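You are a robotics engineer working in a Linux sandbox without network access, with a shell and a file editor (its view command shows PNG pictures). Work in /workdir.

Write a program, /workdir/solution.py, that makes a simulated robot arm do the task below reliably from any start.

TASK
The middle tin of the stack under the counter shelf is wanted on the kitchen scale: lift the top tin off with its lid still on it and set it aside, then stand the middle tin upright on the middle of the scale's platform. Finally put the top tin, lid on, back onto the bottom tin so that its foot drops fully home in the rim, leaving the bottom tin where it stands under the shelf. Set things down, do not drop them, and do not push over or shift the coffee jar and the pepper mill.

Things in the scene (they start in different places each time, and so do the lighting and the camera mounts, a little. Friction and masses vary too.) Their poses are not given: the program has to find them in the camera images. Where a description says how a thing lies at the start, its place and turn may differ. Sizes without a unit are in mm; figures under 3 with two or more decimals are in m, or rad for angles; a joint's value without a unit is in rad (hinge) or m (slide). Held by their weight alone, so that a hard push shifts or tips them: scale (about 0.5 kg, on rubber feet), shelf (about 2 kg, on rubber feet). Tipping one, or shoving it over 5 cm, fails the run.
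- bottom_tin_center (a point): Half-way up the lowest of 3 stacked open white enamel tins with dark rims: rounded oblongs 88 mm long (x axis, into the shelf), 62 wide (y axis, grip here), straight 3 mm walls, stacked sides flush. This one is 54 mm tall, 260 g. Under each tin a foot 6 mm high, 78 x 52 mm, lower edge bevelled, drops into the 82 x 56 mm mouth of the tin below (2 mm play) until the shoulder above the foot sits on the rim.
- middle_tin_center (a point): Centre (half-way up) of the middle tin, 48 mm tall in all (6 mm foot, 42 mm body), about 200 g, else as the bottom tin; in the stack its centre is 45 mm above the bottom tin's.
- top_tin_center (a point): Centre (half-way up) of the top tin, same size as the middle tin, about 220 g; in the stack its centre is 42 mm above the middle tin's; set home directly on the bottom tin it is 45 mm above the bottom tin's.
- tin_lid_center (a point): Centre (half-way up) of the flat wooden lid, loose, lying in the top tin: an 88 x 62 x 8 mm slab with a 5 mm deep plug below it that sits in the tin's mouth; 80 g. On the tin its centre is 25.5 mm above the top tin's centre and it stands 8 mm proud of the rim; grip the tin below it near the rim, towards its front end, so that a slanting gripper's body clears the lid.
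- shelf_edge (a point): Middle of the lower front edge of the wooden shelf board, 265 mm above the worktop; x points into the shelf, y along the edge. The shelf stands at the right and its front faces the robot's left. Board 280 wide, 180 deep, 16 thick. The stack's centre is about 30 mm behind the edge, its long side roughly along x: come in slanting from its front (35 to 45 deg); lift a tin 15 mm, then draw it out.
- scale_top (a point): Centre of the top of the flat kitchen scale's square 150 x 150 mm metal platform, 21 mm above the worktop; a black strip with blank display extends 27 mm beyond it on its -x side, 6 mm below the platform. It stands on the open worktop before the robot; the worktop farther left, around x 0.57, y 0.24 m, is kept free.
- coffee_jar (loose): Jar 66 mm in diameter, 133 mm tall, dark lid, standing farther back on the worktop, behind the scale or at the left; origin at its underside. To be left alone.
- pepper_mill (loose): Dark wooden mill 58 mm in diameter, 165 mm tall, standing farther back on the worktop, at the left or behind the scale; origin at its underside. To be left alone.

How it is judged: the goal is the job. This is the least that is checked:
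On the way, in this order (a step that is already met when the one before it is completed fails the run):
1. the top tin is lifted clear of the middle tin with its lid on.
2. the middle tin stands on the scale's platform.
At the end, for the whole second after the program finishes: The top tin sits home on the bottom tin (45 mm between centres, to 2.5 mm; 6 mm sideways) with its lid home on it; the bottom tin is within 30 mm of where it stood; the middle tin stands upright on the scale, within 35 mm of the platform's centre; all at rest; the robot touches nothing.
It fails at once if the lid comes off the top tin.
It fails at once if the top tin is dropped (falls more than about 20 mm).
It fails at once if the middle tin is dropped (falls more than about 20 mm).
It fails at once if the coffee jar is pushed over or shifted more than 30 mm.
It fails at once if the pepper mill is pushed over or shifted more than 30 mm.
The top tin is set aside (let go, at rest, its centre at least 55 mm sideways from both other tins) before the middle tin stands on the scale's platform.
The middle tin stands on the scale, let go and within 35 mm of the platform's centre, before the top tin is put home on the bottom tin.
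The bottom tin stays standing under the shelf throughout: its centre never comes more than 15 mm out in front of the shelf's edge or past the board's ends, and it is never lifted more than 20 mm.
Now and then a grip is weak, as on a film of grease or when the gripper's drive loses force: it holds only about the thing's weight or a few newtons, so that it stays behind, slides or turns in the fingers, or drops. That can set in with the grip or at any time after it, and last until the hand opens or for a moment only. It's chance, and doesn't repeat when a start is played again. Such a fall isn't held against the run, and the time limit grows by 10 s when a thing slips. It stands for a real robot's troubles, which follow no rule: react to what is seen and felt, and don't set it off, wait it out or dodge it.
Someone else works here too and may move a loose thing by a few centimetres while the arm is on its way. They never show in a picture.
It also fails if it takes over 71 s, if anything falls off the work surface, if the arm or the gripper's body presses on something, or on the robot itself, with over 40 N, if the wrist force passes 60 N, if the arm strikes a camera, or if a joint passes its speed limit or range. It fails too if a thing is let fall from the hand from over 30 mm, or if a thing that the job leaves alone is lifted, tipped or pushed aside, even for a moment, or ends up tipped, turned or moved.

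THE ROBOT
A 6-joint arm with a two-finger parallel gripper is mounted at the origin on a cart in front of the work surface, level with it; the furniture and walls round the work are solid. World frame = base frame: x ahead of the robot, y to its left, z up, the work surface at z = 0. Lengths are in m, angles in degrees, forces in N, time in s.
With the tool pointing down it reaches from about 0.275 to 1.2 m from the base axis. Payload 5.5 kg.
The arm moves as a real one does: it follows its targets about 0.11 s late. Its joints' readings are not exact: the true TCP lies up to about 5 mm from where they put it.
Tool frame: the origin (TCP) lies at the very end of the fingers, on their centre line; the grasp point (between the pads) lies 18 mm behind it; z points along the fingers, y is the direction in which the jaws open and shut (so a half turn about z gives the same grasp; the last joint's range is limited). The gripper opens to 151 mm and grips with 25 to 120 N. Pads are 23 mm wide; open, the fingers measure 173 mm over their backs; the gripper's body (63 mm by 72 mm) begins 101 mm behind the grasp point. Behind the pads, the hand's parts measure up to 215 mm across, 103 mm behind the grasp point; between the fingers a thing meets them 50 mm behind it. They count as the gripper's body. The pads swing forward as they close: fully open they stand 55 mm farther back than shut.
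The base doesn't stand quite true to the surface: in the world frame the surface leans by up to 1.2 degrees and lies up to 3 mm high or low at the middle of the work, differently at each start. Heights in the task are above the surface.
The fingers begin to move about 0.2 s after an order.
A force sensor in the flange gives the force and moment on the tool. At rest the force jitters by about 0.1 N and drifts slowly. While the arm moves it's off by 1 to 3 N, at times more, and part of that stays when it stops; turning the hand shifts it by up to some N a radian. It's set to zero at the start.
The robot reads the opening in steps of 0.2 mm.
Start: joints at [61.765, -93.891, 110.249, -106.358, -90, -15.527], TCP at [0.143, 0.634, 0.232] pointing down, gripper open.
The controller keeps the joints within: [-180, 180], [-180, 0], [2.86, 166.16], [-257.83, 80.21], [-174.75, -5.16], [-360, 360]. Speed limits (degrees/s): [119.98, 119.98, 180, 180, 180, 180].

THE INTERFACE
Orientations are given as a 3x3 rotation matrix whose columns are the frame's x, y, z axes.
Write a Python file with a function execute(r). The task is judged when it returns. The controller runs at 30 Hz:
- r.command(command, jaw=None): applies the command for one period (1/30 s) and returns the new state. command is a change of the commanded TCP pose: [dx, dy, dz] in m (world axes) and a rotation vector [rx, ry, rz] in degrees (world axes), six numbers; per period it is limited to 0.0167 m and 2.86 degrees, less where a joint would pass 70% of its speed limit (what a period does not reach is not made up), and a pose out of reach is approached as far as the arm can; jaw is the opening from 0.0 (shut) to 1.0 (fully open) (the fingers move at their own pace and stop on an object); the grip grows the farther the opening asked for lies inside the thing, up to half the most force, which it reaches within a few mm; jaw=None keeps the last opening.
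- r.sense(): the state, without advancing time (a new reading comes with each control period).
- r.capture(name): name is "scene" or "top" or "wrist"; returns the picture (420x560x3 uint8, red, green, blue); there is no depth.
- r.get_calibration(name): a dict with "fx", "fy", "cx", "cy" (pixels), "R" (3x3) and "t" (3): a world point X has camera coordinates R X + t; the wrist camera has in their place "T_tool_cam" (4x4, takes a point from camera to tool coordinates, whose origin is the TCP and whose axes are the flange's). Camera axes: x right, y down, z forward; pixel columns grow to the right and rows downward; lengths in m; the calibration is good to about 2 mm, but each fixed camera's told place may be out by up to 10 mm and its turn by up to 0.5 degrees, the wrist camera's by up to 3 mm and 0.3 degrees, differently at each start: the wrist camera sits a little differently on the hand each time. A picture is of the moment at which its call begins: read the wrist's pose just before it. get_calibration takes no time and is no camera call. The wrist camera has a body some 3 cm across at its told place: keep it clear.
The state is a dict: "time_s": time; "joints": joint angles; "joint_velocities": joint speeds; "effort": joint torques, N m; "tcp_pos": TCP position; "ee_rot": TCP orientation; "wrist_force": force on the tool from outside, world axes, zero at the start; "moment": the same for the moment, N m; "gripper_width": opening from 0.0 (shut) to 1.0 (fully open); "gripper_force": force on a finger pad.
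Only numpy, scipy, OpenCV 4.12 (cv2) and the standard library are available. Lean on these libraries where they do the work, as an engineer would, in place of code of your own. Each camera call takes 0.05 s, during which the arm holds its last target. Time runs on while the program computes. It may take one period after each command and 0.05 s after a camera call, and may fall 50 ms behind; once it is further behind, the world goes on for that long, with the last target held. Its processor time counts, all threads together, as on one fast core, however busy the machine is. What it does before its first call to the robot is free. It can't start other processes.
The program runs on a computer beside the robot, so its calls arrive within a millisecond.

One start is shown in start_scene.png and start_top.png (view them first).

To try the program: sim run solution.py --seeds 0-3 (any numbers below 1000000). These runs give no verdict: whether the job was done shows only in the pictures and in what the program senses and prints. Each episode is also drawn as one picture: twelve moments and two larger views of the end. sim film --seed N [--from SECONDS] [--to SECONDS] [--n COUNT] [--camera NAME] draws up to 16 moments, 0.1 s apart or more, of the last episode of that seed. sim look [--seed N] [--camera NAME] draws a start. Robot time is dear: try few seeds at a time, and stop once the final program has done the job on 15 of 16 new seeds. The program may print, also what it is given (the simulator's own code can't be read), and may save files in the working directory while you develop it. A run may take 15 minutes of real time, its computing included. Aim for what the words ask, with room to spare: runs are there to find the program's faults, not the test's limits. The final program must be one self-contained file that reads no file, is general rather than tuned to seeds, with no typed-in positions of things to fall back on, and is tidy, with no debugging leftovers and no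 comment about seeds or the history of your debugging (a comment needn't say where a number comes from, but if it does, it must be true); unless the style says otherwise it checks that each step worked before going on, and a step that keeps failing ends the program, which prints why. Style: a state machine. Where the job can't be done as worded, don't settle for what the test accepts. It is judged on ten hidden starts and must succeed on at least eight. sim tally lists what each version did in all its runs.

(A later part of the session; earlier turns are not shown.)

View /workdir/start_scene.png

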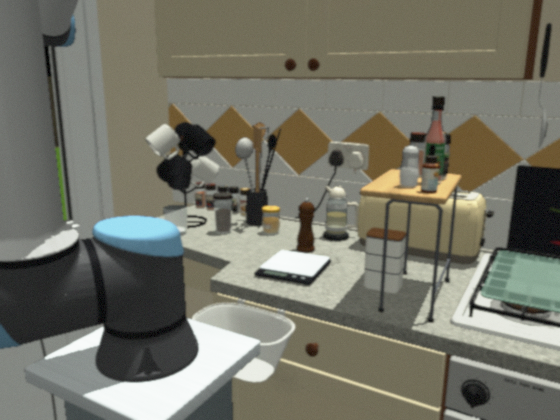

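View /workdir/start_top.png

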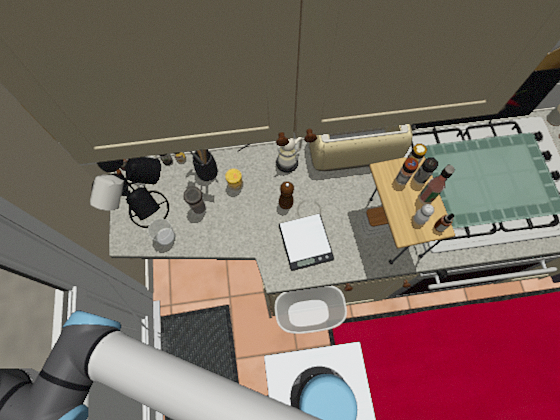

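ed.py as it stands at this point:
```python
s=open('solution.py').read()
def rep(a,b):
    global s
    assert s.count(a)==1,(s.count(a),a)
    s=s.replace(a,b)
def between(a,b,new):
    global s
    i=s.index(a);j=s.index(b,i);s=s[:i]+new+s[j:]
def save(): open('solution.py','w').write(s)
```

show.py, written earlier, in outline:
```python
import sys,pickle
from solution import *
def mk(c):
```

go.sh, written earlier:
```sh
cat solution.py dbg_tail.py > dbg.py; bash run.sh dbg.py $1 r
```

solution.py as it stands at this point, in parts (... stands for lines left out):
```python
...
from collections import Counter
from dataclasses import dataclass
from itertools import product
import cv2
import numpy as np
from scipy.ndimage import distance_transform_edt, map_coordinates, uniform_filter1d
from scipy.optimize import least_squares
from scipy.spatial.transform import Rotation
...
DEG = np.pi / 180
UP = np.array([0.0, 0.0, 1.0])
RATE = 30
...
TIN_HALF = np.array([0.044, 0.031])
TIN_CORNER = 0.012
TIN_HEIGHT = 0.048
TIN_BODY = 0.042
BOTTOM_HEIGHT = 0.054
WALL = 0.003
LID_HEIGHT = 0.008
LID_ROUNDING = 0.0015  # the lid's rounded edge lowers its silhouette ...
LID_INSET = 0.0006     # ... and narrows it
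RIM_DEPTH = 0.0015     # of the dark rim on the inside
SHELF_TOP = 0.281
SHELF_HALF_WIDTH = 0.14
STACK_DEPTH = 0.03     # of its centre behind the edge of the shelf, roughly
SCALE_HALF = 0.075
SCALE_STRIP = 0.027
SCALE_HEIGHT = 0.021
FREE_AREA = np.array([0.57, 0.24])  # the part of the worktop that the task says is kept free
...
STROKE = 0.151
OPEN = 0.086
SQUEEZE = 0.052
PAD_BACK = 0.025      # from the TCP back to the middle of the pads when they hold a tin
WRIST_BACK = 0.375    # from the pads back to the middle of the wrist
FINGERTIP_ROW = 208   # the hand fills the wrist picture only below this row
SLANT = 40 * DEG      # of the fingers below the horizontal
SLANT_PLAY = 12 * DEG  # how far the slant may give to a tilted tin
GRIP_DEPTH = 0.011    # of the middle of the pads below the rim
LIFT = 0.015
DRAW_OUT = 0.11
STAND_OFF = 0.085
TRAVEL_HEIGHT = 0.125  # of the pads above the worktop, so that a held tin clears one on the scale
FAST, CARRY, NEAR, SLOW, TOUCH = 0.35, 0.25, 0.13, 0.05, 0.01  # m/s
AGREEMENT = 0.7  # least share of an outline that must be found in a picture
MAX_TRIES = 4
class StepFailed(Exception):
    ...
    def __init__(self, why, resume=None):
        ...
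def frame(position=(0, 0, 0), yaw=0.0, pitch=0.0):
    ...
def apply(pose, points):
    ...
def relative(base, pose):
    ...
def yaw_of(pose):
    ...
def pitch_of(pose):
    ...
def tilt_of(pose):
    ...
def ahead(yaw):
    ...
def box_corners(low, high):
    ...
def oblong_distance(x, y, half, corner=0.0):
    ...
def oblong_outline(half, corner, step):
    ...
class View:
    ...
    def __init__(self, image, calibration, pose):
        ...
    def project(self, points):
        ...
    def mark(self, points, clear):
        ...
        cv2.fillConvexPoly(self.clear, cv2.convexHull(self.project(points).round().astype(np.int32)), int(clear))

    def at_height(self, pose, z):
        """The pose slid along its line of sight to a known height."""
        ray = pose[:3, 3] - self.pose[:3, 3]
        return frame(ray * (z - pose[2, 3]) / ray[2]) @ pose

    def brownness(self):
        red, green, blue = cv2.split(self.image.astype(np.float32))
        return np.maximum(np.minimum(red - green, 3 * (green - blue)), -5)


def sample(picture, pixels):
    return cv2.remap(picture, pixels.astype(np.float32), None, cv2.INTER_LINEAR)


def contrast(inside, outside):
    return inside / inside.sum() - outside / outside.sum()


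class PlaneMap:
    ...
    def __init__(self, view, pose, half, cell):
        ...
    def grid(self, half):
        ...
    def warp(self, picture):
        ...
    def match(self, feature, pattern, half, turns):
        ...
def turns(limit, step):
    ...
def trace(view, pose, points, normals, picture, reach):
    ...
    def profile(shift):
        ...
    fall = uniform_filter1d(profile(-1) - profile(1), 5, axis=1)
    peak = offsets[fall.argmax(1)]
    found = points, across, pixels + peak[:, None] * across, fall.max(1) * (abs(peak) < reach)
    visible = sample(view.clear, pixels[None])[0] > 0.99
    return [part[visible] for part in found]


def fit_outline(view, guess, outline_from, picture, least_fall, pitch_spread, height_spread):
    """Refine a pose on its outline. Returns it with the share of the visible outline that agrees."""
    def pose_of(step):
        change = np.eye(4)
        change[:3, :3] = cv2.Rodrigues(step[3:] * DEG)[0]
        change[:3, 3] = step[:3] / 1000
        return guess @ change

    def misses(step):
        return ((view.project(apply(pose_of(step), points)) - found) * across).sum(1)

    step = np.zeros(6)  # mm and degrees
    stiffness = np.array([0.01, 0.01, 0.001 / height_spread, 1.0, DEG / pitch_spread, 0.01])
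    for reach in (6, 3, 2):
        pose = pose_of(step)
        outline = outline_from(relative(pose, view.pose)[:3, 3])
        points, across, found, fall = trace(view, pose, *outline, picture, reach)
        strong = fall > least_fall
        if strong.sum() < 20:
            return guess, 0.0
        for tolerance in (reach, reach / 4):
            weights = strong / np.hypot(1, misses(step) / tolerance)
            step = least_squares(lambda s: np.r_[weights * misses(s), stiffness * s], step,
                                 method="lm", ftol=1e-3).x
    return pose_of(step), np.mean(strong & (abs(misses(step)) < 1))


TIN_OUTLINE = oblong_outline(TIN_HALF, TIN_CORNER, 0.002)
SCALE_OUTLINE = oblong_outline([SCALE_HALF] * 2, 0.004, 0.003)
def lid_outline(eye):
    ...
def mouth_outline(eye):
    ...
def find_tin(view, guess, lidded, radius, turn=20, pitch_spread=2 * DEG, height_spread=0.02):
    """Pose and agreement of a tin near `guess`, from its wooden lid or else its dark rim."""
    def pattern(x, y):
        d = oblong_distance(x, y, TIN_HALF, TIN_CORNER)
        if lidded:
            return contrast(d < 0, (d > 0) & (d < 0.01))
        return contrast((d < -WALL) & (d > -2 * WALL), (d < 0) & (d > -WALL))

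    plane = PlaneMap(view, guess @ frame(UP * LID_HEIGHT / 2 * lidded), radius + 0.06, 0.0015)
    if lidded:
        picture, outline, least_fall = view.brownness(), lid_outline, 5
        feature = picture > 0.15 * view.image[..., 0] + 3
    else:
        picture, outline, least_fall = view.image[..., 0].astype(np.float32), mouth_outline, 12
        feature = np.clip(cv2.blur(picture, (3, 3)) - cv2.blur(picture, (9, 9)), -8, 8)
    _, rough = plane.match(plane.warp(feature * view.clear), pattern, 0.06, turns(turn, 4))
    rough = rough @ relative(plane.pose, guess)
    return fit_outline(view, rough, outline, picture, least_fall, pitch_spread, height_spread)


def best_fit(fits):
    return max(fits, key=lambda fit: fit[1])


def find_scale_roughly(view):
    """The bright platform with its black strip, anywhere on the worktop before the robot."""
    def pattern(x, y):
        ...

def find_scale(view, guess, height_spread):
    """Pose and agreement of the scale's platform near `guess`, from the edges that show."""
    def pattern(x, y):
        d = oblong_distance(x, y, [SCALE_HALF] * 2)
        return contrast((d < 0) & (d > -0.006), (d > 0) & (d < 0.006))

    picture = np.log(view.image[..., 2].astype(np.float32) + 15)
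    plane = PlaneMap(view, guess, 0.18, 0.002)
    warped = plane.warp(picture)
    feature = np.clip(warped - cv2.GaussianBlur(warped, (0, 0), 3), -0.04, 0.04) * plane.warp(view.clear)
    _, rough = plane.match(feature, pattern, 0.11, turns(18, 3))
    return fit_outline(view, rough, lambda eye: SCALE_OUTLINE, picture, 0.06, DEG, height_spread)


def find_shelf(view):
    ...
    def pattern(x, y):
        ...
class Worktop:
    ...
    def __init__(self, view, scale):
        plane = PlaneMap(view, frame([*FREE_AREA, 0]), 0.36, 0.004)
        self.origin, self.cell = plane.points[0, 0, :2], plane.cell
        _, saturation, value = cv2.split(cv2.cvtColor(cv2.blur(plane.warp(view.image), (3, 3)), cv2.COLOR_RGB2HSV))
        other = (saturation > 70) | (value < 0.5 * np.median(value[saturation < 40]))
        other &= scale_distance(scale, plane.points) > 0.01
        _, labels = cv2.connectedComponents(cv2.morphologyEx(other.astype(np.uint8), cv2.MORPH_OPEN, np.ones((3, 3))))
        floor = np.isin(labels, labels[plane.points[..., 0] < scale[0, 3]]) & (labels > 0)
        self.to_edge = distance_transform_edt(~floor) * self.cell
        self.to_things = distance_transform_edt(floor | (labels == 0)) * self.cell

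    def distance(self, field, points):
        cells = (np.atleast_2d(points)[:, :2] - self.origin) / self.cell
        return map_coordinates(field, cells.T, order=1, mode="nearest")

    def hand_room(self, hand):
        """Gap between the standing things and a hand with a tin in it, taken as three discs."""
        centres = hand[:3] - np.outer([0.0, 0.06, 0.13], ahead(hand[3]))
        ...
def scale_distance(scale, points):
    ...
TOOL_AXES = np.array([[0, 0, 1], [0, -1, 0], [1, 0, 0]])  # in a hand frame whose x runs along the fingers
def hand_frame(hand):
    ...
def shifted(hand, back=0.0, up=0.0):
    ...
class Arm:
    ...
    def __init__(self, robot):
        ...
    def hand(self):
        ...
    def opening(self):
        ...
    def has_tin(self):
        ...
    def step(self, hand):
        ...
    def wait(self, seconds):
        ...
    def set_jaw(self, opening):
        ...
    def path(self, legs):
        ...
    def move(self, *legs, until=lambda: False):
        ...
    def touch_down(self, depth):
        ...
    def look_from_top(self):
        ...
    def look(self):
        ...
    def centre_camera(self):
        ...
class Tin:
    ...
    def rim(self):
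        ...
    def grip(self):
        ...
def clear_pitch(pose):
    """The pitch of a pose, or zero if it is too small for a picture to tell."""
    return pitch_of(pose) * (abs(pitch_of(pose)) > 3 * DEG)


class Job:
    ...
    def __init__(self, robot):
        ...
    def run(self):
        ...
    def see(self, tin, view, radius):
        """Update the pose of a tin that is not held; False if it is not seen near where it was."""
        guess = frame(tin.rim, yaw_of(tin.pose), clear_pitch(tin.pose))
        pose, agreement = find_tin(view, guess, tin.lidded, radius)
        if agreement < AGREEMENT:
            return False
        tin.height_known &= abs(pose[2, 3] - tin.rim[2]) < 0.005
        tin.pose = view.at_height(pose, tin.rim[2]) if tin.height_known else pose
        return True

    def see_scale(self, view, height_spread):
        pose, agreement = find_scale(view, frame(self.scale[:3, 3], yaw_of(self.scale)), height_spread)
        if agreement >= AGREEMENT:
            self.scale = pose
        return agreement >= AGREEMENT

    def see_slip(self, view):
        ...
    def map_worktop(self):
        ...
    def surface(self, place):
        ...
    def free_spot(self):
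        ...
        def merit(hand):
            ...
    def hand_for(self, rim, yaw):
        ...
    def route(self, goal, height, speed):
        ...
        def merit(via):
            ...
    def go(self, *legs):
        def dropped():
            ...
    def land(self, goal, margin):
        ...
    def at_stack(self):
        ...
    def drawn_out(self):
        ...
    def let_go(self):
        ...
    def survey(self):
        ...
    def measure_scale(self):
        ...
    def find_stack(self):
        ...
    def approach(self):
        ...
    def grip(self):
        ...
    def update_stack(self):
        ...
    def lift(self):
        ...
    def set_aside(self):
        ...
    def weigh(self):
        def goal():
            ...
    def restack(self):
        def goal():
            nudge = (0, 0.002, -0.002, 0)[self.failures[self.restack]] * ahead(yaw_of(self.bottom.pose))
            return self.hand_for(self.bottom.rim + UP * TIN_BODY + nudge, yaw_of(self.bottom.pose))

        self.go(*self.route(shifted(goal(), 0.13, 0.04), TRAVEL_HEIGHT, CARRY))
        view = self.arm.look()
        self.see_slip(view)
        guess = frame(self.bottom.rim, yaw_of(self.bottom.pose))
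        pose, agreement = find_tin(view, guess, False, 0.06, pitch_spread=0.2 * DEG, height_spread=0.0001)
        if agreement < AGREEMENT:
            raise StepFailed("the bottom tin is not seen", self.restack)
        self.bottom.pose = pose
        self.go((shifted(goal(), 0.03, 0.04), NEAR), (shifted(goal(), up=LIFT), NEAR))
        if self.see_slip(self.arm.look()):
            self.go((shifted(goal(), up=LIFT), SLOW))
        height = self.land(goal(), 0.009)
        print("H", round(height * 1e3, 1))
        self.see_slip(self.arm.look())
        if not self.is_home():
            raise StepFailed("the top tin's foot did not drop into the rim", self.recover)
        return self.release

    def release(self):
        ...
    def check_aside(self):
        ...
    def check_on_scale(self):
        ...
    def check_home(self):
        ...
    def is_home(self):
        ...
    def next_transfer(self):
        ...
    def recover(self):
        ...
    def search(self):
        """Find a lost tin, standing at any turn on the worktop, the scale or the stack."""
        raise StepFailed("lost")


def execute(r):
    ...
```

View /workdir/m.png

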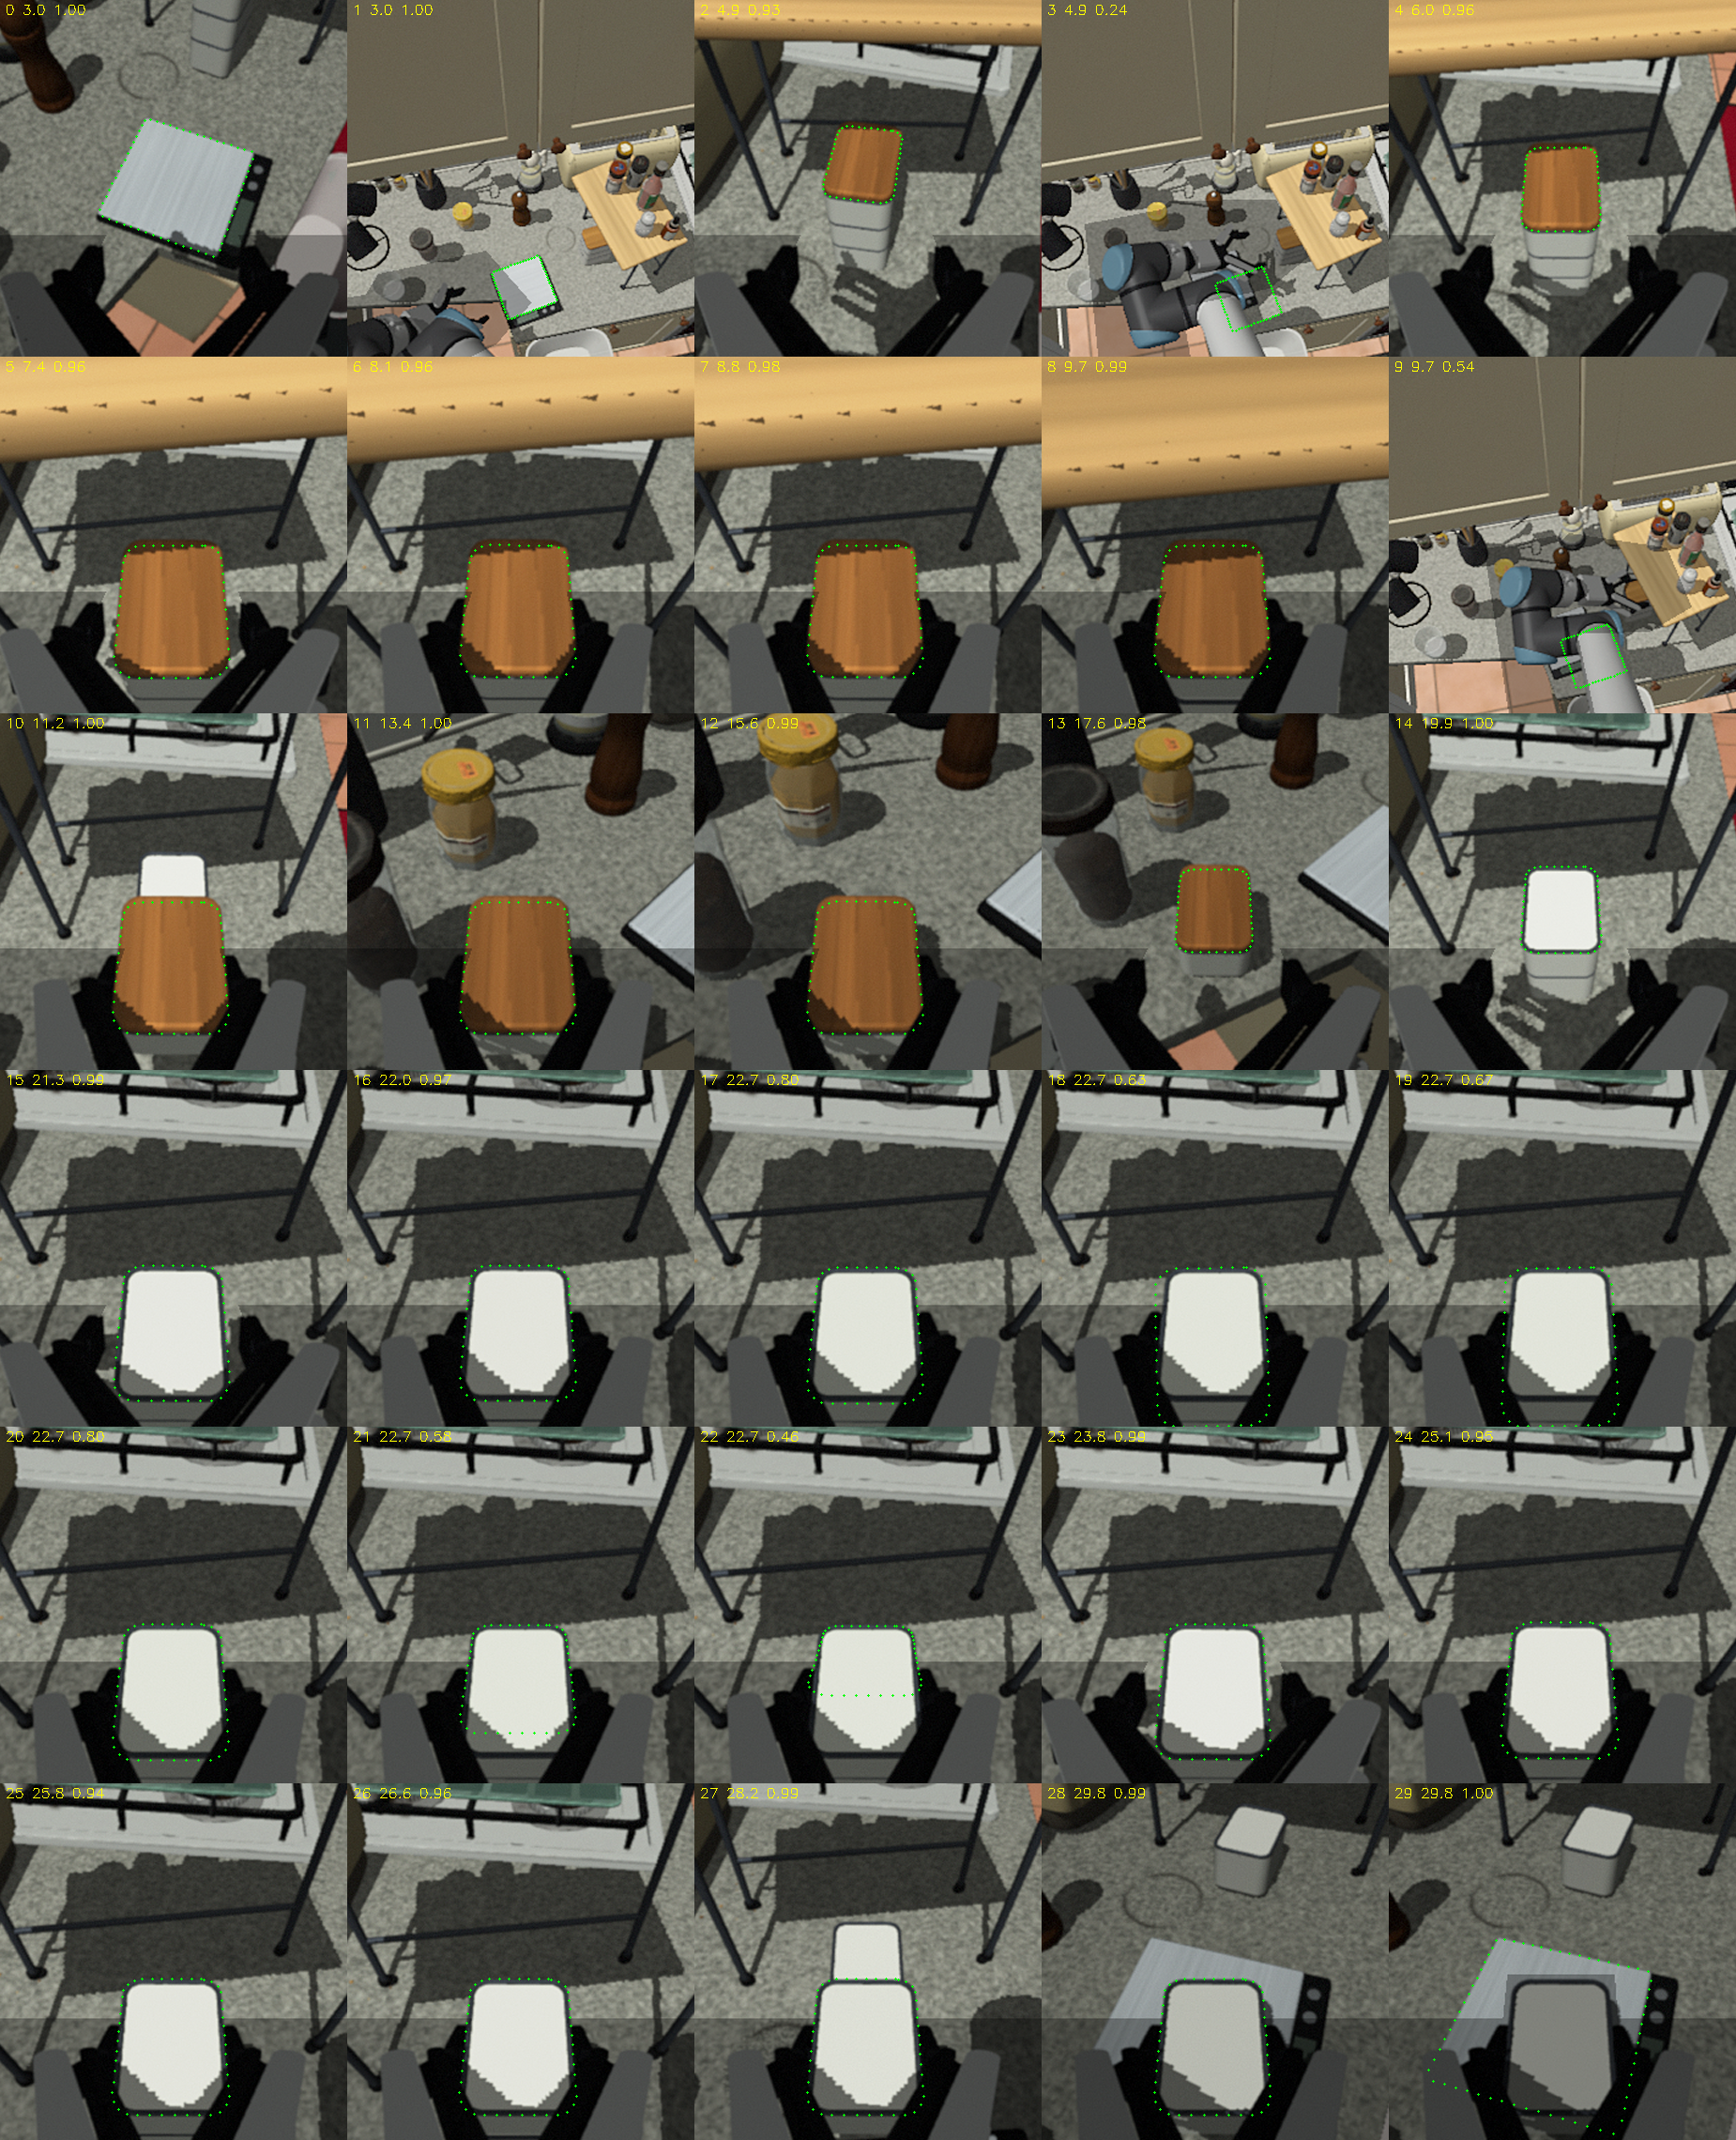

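```bash
cd /workdir; python3 - <<'E'
from ed import *
rep('''def fit_outline(view, guess, outline_from, picture, least_fall, pitch_spread, height_spread):
    """Refine a pose on its outline. Returns it with the share of the visible outline that agrees."""''',
'''def fit_outline(view, guess, outline_from, rough, sharp, pitch_spread, height_spread):
    """Refine a pose on its outline, first in the rough picture and then in the sharp one.

    Both are scaled so that an edge falls by more than 1. Returns the pose and the share of the
    visible outline that agrees with it, which is marked down if little of the outline is visible.
    """''')
rep('for reach in (6, 3, 2):','for reach, picture in ((6, rough), (3, rough), (1.5, sharp)):')
rep('fall > least_fall','fall > 1')
rep('np.mean(strong & (abs(misses(step)) < 1))','np.sum(strong & (abs(misses(step)) < 1)) / max(len(points), 0.4 * len(outline[0]))')
between('    if lidded:\n        picture, outline','def best_fit','''    red, green, blue = cv2.split(view.image.astype(np.float32))
    if lidded:
        brown = np.maximum(np.minimum(red - green, 3 * (green - blue)), -5)
        outline, sharp, shadowless = lid_outline, brown / 5, np.minimum(15 * brown / (red + 20), 3.5)
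        feature = shadowless > 2.2
    else:
        outline, sharp, shadowless = mouth_outline, red / 12, np.minimum(red, 100) / 10
        feature = np.clip(cv2.blur(red, (3, 3)) - cv2.blur(red, (9, 9)), -8, 8)
    _, rough = plane.match(plane.warp(feature * view.clear), pattern, 0.06, turns(turn, 4))
    rough = rough @ relative(plane.pose, guess)
    return fit_outline(view, rough, outline, shadowless, sharp, pitch_spread, height_spread)


''')
between('\n    def brownness','\n\ndef sample','')
rep('SCALE_OUTLINE, picture, 0.06, DEG','SCALE_OUTLINE, picture, picture, DEG')
rep('picture = np.log(view.image[..., 2].astype(np.float32) + 15)','picture = 16 * np.log(view.image[..., 2].astype(np.float32) + 15)')
rep('-0.04, 0.04) * plane','-0.7, 0.7) * plane')
between('        _, labels = cv2.conn','\n    def distance','''        other = cv2.morphologyEx(other.astype(np.uint8), cv2.MORPH_OPEN, np.ones((3, 3))) > 0
        in_front = plane.points[..., 0] < FREE_AREA[0] - 0.02
        self.to_edge = distance_transform_edt(~(other & in_front)) * self.cell
        self.to_things = distance_transform_edt(~(other & ~in_front)) * self.cell
''')
rep('(abs(pitch_of(pose)) > 3 * DEG)','(abs(pitch_of(pose)) > 5 * DEG)')
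rep('''        if agreement < AGREEMENT:
            return False
        tin.height''','''        if agreement < AGREEMENT or not self.is_plausible(pose):
            return False
        tin.height''')
rep('    def see_scale(','''    def is_plausible(self, pose):
        """False for a find that is really the bottom tin, or a lid with no tin under it."""
        rim = pose[:3, 3]
        return self.bottom.pose is None or (np.linalg.norm(rim - self.bottom.rim) > TIN_BODY / 2
                                            and rim[2] - self.surface(rim) > 0.75 * TIN_HEIGHT)

    def see_scale(''')
rep('''        raise StepFailed("lost")
''','''        tin, view = self.tin, self.arm.look()
        size = TIN_HALF - WALL / 2

        def finds(heights):
            for z in heights:
                pose, agreement = find_tin(view, frame([*tin.rim[:2], z], -60 * DEG), tin.lidded, 0.1, 90)
                yield pose, agreement
                if agreement < 0.9:
                    for pitch in (-20 * DEG, 20 * DEG):
                        yield find_tin(view, frame(pose[:3, 3], yaw_of(pose), pitch), tin.lidded, 0.02, 8)

        fits = list(finds([self.bottom.rim[2] + TIN_BODY * (2 if self.deliver == self.set_aside else 1)]))
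        view.mark(apply(self.bottom.pose, box_corners([*-size, 0], [*size, 0])), False)
        fits += finds([self.surface(tin.rim) + TIN_HEIGHT, self.scale[2, 3] + TIN_HEIGHT])
        pose, agreement = best_fit((pose, agreement * self.is_plausible(pose)) for pose, agreement in fits)
        if agreement < AGREEMENT:
            self.go((shifted(self.arm.target, 0.04, 0.03), NEAR))
            raise StepFailed(f"the {tin.name} is not seen standing anywhere near", self.search)
        if not -125 * DEG < yaw_of(pose) < 15 * DEG:
            raise StepFailed(f"the {tin.name} is turned so that the hand cannot get round it")
        tin.pose, tin.height_known = pose, False
        return self.approach
''')
save()
E
cat > ev.py <<'E'
import sys,pickle,numpy as np
for k in sys.argv[1:]:
    S=pickle.load(open(f'd/r{k}.pkl','rb'))['st'];f=np.array([s['gripper_force'] for s in S]);w=np.array([s['gripper_width']*151 for s in S])
    for i in range(1,len(S)-6):
        if f[i-1]>=50>f[i] and w[i+4]<64:
            print(k,round(S[i]['time_s'],2),[(round(f[j],1).item(),round(w[j],1).item(),round(S[j]['wrist_force'][2],1).item()) for j in range(i-1,min(i+30,len(S)),2)])
E
python3 ev.py 2; bash go.sh 3-8; python3 ev.py 3 4 5 6 7 8
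```

```text
2 22.12 [(64.0, 60.9, 1.1), (34.2, 61.5, -0.4), (30.0, 61.5, -2.3), (29.6, 61.5, -2.7), (29.4, 61.5, -3.0), (29.3, 61.5, -2.8), (29.2, 61.5, -3.1), (29.2, 61.5, -3.2), (29.1, 61.5, -3.1), (29.1, 61.5, -3.0), (29.1, 61.5, -3.1), (29.1, 61.5, -3.1), (29.1, 61.5, -2.8), (29.1, 61.5, -1.9), (29.2, 61.5, -0.0), (29.4, 61.5, 1.6)]
seed 3: ran (47.82 s)
  peaks (forces smoothed over 0.04 s; joint_speed as a share of its limit): {'wrist_N': 6.06, 'joint_speed': 0.7}; upsets: ['scale was moved 25 mm at 2.2 s']
  printed:
    W top tin 4.31
    H 6.6
    W middle tin 1.9
    H 1.7
    W top tin 3.89
    H 1.8
    Done: the middle tin is on the scale and the top tin is home on the bottom tin.
    mount 0.0045
seed 4: ran (52.02 s, 0.53 s of it while the program computed)
  peaks (forces smoothed over 0.04 s; joint_speed as a share of its limit): {'wrist_N': 7.97, 'joint_speed': 0.69}
  printed:
    W top tin -1.83
    10.2 s, lift: the top tin slips in the fingers; trying again
    W top tin 3.52
    H 0.1
    W middle tin 2.08
    H 0.7
    W top tin 3.65
    H 0.8
    Done: the middle tin is on the scale and the top tin is home on the bottom tin.
    mount 0.0042
seed 5: ran (51.03 s, 0.34 s of it while the program computed)
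  peaks (forces smoothed over 0.04 s; joint_speed as a share of its limit): {'wrist_N': 5.43, 'joint_speed': 0.33}
  printed:
    W top tin 2.87
    H 3.1
    W middle tin 0.78
    24.9 s, lift: the middle tin slips in the fingers; trying again
    W middle tin 1.95
    H 0.6
    W top tin 3.2
    H 0.9
    Done: the middle tin is on the scale and the top tin is home on the bottom tin.
    mount 0.0036
seed 6: ran (56.65 s)
  peaks (forces smoothed over 0.04 s; joint_speed as a share of its limit): {'wrist_N': 6.45, 'joint_speed': 0.33}
  printed:
    W top tin 4.0
    H 0.8
    W middle tin -1.53
    24.8 s, lift: the middle tin slips in the fingers; trying again
    W middle tin 2.52
    H 0.3
    W top tin 4.43
    43.8 s, lift: the top tin slips in the fingers; trying again
    W top tin 3.96
    H 1.3
    Done: the middle tin is on the scale and the top tin is home on the bottom tin.
    mount 0.0036
seed 7: ran (45.83 s, 0.18 s of it while the program computed)
  peaks (forces smoothed over 0.04 s; joint_speed as a share of its limit): {'wrist_N': 6.41, 'joint_speed': 0.34}
  printed:
    W top tin 2.12
    H 7.0
    W middle tin 2.99
    H 0.7
    W top tin 2.82
    H 1.8
    Done: the middle tin is on the scale and the top tin is home on the bottom tin.
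    mount 0.0051
seed 8: ran (46.28 s, 0.2 s of it while the program computed)
  peaks (forces smoothed over 0.04 s; joint_speed as a share of its limit): {'wrist_N': 6.25, 'joint_speed': 0.3}; upsets: ['scale was moved 16 mm at 3.9 s']
  printed:
    W top tin 2.92
    H -0.3
    W middle tin 1.64
    H -1.0
    W top tin 3.28
    H 0.2
    Done: the middle tin is on the scale and the top tin is home on the bottom tin.
    mount 0.0052
seed 3 drawn, picture: /workdir/pics/film_23_3.png
seed 4 drawn, picture: /workdir/pics/film_23_4.png
seed 5 drawn, picture: /workdir/pics/film_23_5.png
seed 6 drawn, picture: /workdir/pics/film_23_6.png
seed 7 drawn, picture: /workdir/pics/film_23_7.png
seed 8 drawn, picture: /workdir/pics/film_23_8.png
6 run
4 8.6 [(63.6, 61.1, -0.7), (15.2, 61.7, -2.9), (7.1, 62.0, -3.9), (6.6, 62.0, -4.2), (6.6, 62.0, -4.1), (6.6, 62.0, -3.7), (6.5, 62.0, -3.8), (6.5, 62.0, -3.8), (6.5, 62.0, -3.8), (66.5, 60.9, -2.2), (66.5, 60.9, -1.7), (66.5, 60.9, -1.8), (66.5, 60.9, -1.8), (66.6, 60.9, -0.8), (67.1, 60.9, 5.3), (66.6, 60.9, -0.3)]
5 23.37 [(63.9, 60.9, 2.0), (8.9, 62.0, -0.8), (5.0, 62.0, -0.7), (4.7, 62.0, -1.0), (4.7, 62.0, -0.8), (4.6, 62.0, -1.1), (4.6, 62.0, -0.8), (4.6, 62.0, -0.8), (4.6, 62.0, -0.9), (4.6, 62.0, -0.8), (4.6, 62.0, -1.0), (4.6, 62.0, -0.9), (4.6, 62.0, 0.0), (4.7, 62.0, 0.2), (4.7, 62.0, 0.2), (4.8, 62.0, 0.3)]
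6 23.28 [(63.8, 60.9, 5.6), (17.9, 61.7, 3.8), (14.1, 61.7, 3.3), (13.8, 61.7, 3.5), (13.6, 61.7, 3.4), (13.5, 61.7, 3.8), (13.4, 61.7, 3.5), (13.4, 61.7, 3.5), (13.4, 61.7, 3.5), (67.7, 60.6, 5.1), (67.7, 60.6, 5.2), (67.7, 60.6, 6.7), (68.3, 60.6, 11.9), (67.9, 60.6, 7.0), (67.8, 60.6, 5.2), (67.7, 60.6, 5.1)]
6 41.38 [(63.4, 61.1, 1.8), (30.1, 61.5, 2.3), (26.1, 61.5, 1.5), (68.9, 60.9, 0.3), (68.9, 60.9, 0.6), (68.9, 60.9, 1.2), (68.9, 60.9, 1.2), (68.9, 60.9, 0.8), (68.9, 60.9, 0.7), (68.9, 60.9, 0.6), (68.9, 60.9, 0.5), (68.9, 60.9, 0.5), (68.9, 60.9, 0.6), (68.9, 60.9, 0.7), (68.9, 60.9, 0.7), (68.9, 60.9, 0.7)]
7 8.08 [(63.8, 61.1, 2.9), (23.1, 61.7, 1.2), (19.6, 61.7, 0.0), (19.4, 61.7, -1.4), (19.3, 61.7, -1.2), (19.2, 61.7, -1.0), (19.1, 61.7, -0.9), (19.1, 61.7, -0.9), (19.0, 61.7, -0.7), (19.0, 61.7, -1.0), (19.0, 61.7, -0.9), (19.0, 61.7, -1.0), (19.0, 61.7, -1.2), (18.9, 61.7, -1.3), (18.7, 61.7, -1.1), (69.0, 60.9, -2.5)]
```

```bash
cd /workdir; cat > st.py <<'E'
from show import *
for k in sys.argv[1:]:
    L=pickle.load(open(f'd/r{k}.pkl','rb'));S=L['st']
    q=np.array([s['joints'] for s in S]);v=abs(np.array([s['joint_velocities'] for s in S]))/[120,120,180,180,180,180];i=v.max(1).argmax()
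    print(k,'vmax',round(v.max(),2),'j',v[i].argmax(),'t',round(S[i]['time_s'],1),q[i],S[i]['tcp_pos']*1e3,'elbow',q[:,2].max().round())
    T=[c for c in L['calls'] if c[0]=='find_tin']
    print('   low',[(round(c[1],1),round(float(c[7][1]),2)) for c in T if c[7][1]<.92],'pitch',[(round(c[1],1),round(float(pitch_of(c[7][0])/DEG),1)) for c in T if abs(pitch_of(c[7][0]))>2.5*DEG])
    print('   scale',[(round(float(c[7][1]),2),*(c[7][0][:2,3]*1e3).round().astype(int).tolist()) for c in L['calls'] if c[0]=='find_scale'])
E
python3 st.py 3 4 5 6 7 8
```

View /workdir/pics/film_23_3.png

```text
3 vmax 0.7 j 3 t 32.9 [  36.2  -86.7  141.3 -161.7 -137.4   67.4] [523.1 233.5 103.9] elbow 153.0
   low [(6.3, 0.91), (7.8, 0.91), (8.4, 0.89), (11.5, 0.85), (17.7, 0.92), (21.3, 0.87), (40.8, 0.91), (46.5, 0.86)] pitch []
   scale [(1.0, 486, 212), (1.0, 483, 202), (0.0, 421, 151), (1.0, 487, 211), (0.99, 486, 212), (0.88, 486, 212)]
4 vmax 0.69 j 5 t 36.9 [  34.6  -86.8  140.9 -162.6 -137.    65.5] [535.7 226.1 109.7] elbow 151.0
   low [(5.3, 0.87), (6.4, 0.82), (7.8, 0.86), (8.5, 0.76), (8.5, 0.41), (8.5, 0.64), (8.5, 0.76), (8.5, 0.68), (8.5, 0.27), (10.2, 0.86), (11.5, 0.74), (11.5, 0.41), (11.5, 0.63), (11.5, 0.74), (11.5, 0.71), (11.5, 0.0), (12.3, 0.82), (12.3, 0.39), (12.3, 0.6), (12.3, 0.82), (12.3, 0.67), (12.3, 0.26), (13.2, 0.81), (13.2, 0.37), (13.2, 0.6), (13.2, 0.81), (13.2, 0.7), (13.2, 0.25), (14.8, 0.75), (14.8, 0.34), (14.8, 0.63), (14.8, 0.75), (14.8, 0.61), (14.8, 0.0), (17.1, 0.87), (19.6, 0.83), (19.6, 0.34), (19.6, 0.5), (19.6, 0.83), (19.6, 0.67), (19.6, 0.27), (21.7, 0.87), (25.9, 0.91), (26.7, 0.91), (27.5, 0.91), (33.9, 0.92), (38.5, 0.89), (39.9, 0.89), (40.6, 0.82), (40.6, 0.37), (40.6, 0.59), (40.6, 0.82), (40.6, 0.69), (40.6, 0.0), (41.4, 0.85), (42.2, 0.81), (42.2, 0.38), (42.2, 0.49), (42.2, 0.81), (42.2, 0.7), (42.2, 0.28), (44.8, 0.87), (46.5, 0.87), (48.5, 0.83), (48.5, 0.42), (48.5, 0.58), (48.5, 0.83), (48.5, 0.7), (48.5, 0.26), (48.5,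 0.81), (48.5, 0.45), (48.5, 0.58), (48.5, 0.81), (48.5, 0.69), (48.5, 0.27), (50.6, 0.79)] pitch [(8.5, -29.4), (8.5, -6.7), (8.5, 13.8), (8.5, 29.5), (11.5, -29.5), (11.5, -6.8), (11.5, 14.5), (11.5, 30.0), (12.3, -29.2), (12.3, -13.5), (12.3, 14.9), (12.3, 29.6), (13.2, -29.6), (13.2, -13.6), (13.2, 14.6), (13.2, 29.3), (14.8, -29.6), (14.8, -7.5), (14.8, 15.5), (14.8, 30.0), (19.6, -29.5), (19.6, -13.3), (19.6, 14.1), (19.6, 29.4), (40.6, -29.5), (40.6, -13.6), (40.6, 14.9), (40.6, 30.0), (42.2, -29.5), (42.2, -14.1), (42.2, 14.6), (42.2, 29.6), (48.5, -29.5), (48.5, -13.2), (48.5, 14.9), (48.5, 29.6), (48.5, -29.1), (48.5, -14.1), (48.5, 14.9), (48.5, 29.5)]
   scale [(1.0, 490, 199), (0.99, 475, 199), (0.27, 427, 134), (1.0, 490, 197), (0.98, 489, 197), (0.84, 490, 198)]
5 vmax 0.33 j 0 t 20.1 [   7.2  -92.4  144.2 -154.6 -138.8   73.3] [514.1 -62.8 113.8] elbow 149.0
   low [(9.8, 0.87), (11.3, 0.81), (11.3, 0.36), (11.3, 0.76), (11.3, 0.81), (11.3, 0.65), (11.3, 0.27), (14.2, 0.76), (14.2, 0.0), (14.2, 0.48), (14.2, 0.76), (14.2, 0.66), (14.2, 0.0), (16.4, 0.79), (16.4, 0.16), (16.4, 0.62), (16.4, 0.79), (16.4, 0.72), (16.4, 0.0), (18.5, 0.77), (25.5, 0.92), (26.3, 0.92), (28.6, 0.92), (30.4, 0.92), (33.1, 0.92), (37.0, 0.78), (38.5, 0.79), (39.1, 0.77), (39.1, 0.37), (39.1, 0.23), (39.1, 0.77), (39.1, 0.69), (39.1, 0.0), (39.9, 0.79), (39.9, 0.39), (39.9, 0.56), (39.9, 0.79), (39.9, 0.67), (39.9, 0.0), (40.8, 0.76), (40.8, 0.41), (40.8, 0.57), (40.8, 0.76), (40.8, 0.67), (40.8, 0.0), (43.8, 0.82), (43.8, 0.36), (43.8, 0.59), (43.8, 0.82), (43.8, 0.65), (43.8, 0.29), (47.5, 0.91)] pitch [(11.3, -29.6), (11.3, 15.2), (11.3, 29.4), (14.2, -30.0), (14.2, -11.9), (14.2, 13.8), (14.2, 30.0), (16.4, -29.6), (16.4, -13.5), (16.4, 13.8), (16.4, 30.0), (39.1, -29.6), (39.1, -14.5), (39.1, 13.9), (39.1, 30.0), (39.9, -29.5), (39.9, -13.9), (39.9, 14.4), (39.9, 30.1), (40.8, -29.4), (40.8, -13.5), (40.8, 14.6), (40.8, 30.1), (43.8, -29.7), (43.8, -13.7), (43.8, 15.2), (43.8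, 29.6)]
   scale [(1.0, 530, -48), (1.0, 522, -45), (0.0, 462, -92), (0.0, 508, 8), (1.0, 528, -48), (0.85, 529, -48)]
6 vmax 0.33 j 0 t 20.0 [   5.3  -94.2  146.7 -161.9 -137.    64.3] [515.  -71.  122.3] elbow 149.0
   low [] pitch [(42.0, 5.0)]
   scale [(1.0, 500, 15), (1.0, 498, 11), (0.39, 457, -43), (0.72, 433, 64), (1.0, 499, 15), (0.86, 499, 15)]
7 vmax 0.34 j 5 t 2.2 [  43.  -109.2  135.  -124.2 -121.2   74. ] [374.  304.1 190.5] elbow 148.0
   low [(4.9, 0.87), (5.9, 0.82), (7.3, 0.86), (8.0, 0.82), (8.0, 0.38), (8.0, 0.54), (8.0, 0.82), (8.0, 0.68), (8.0, 0.0), (8.7, 0.84), (8.7, 0.3), (8.7, 0.6), (8.7, 0.84), (8.7, 0.7), (8.7, 0.26), (9.6, 0.85), (9.6, 0.43), (9.6, 0.47), (9.6, 0.85), (9.6, 0.68), (9.6, 0.29), (11.1, 0.72), (11.1, 0.28), (11.1, 0.21), (11.1, 0.72), (11.1, 0.62), (11.1, 0.0), (13.4, 0.86), (15.2, 0.85), (17.2, 0.81), (32.7, 0.83), (34.8, 0.88), (35.6, 0.91), (36.4, 0.91), (38.8, 0.75), (38.8, 0.31), (38.8, 0.75), (38.8, 0.75), (38.8, 0.36), (38.8, 0.3), (40.5, 0.83), (40.5, 0.39), (40.5, 0.62), (40.5, 0.83), (40.5, 0.69), (40.5, 0.3), (42.5, 0.87), (42.5, 0.89), (44.5, 0.83)] pitch [(8.0, -29.9), (8.0, -13.0), (8.0, 13.8), (8.0, 30.0), (8.7, 3.0), (8.7, -29.6), (8.7, -13.2), (8.7, 3.0), (8.7, 13.2), (8.7, 29.5), (9.6, 3.6), (9.6, -29.7), (9.6, -13.7), (9.6, 3.6), (9.6, 14.0), (9.6, 29.0), (11.1, 3.5), (11.1, -29.9), (11.1, -14.7), (11.1, 3.5), (11.1, 14.1), (11.1, 30.0), (13.4, 3.3), (15.2, 3.3), (38.8, -29.6), (38.8, 13.6), (38.8, 29.1), (40.5, -29.2), (40.5, -12.6), (40.5, 14.0), (40.5, 29.8)]
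   scale [(1.0, 497, 97), (0.99, 498, 96), (0.41, 436, 119), (0.0, 444, 103), (0.97, 496, 97), (0.9, 496, 96)]
8 vmax 0.3 j 5 t 2.2 [  33.1 -113.9  138.9 -129.1 -119.2   62.7] [405.5 238.9 190.6] elbow 148.0
   low [(4.7, 0.92), (7.1, 0.92), (10.9, 0.74), (10.9, 0.28), (10.9, 0.4), (10.9, 0.74), (10.9, 0.35), (10.9, 0.27), (13.1, 0.84), (13.1, 0.32), (13.1, 0.57), (13.1, 0.84), (13.1, 0.66), (13.1, 0.27), (15.7, 0.86), (17.7, 0.87), (33.0, 0.77), (34.4, 0.85), (35.1, 0.9), (35.8, 0.87), (36.7, 0.89), (39.0, 0.83), (39.0, 0.18), (39.0, 0.69), (39.0, 0.83), (39.0, 0.33), (39.0, 0.32), (40.9, 0.91), (42.9, 0.91), (42.9, 0.87), (44.9, 0.89)] pitch [(10.9, -29.6), (10.9, -14.0), (10.9, 14.0), (10.9, 29.4), (13.1, -29.8), (13.1, -13.3), (13.1, 13.3), (13.1, 29.4), (39.0, -29.9), (39.0, -2.9), (39.0, 13.9), (39.0, 29.6)]
   scale [(1.0, 538, 22), (1.0, 535, 16), (0.0, 472, -17), (0.33, 488, -33), (0.81, 546, 35), (0.9, 547, 35)]
```

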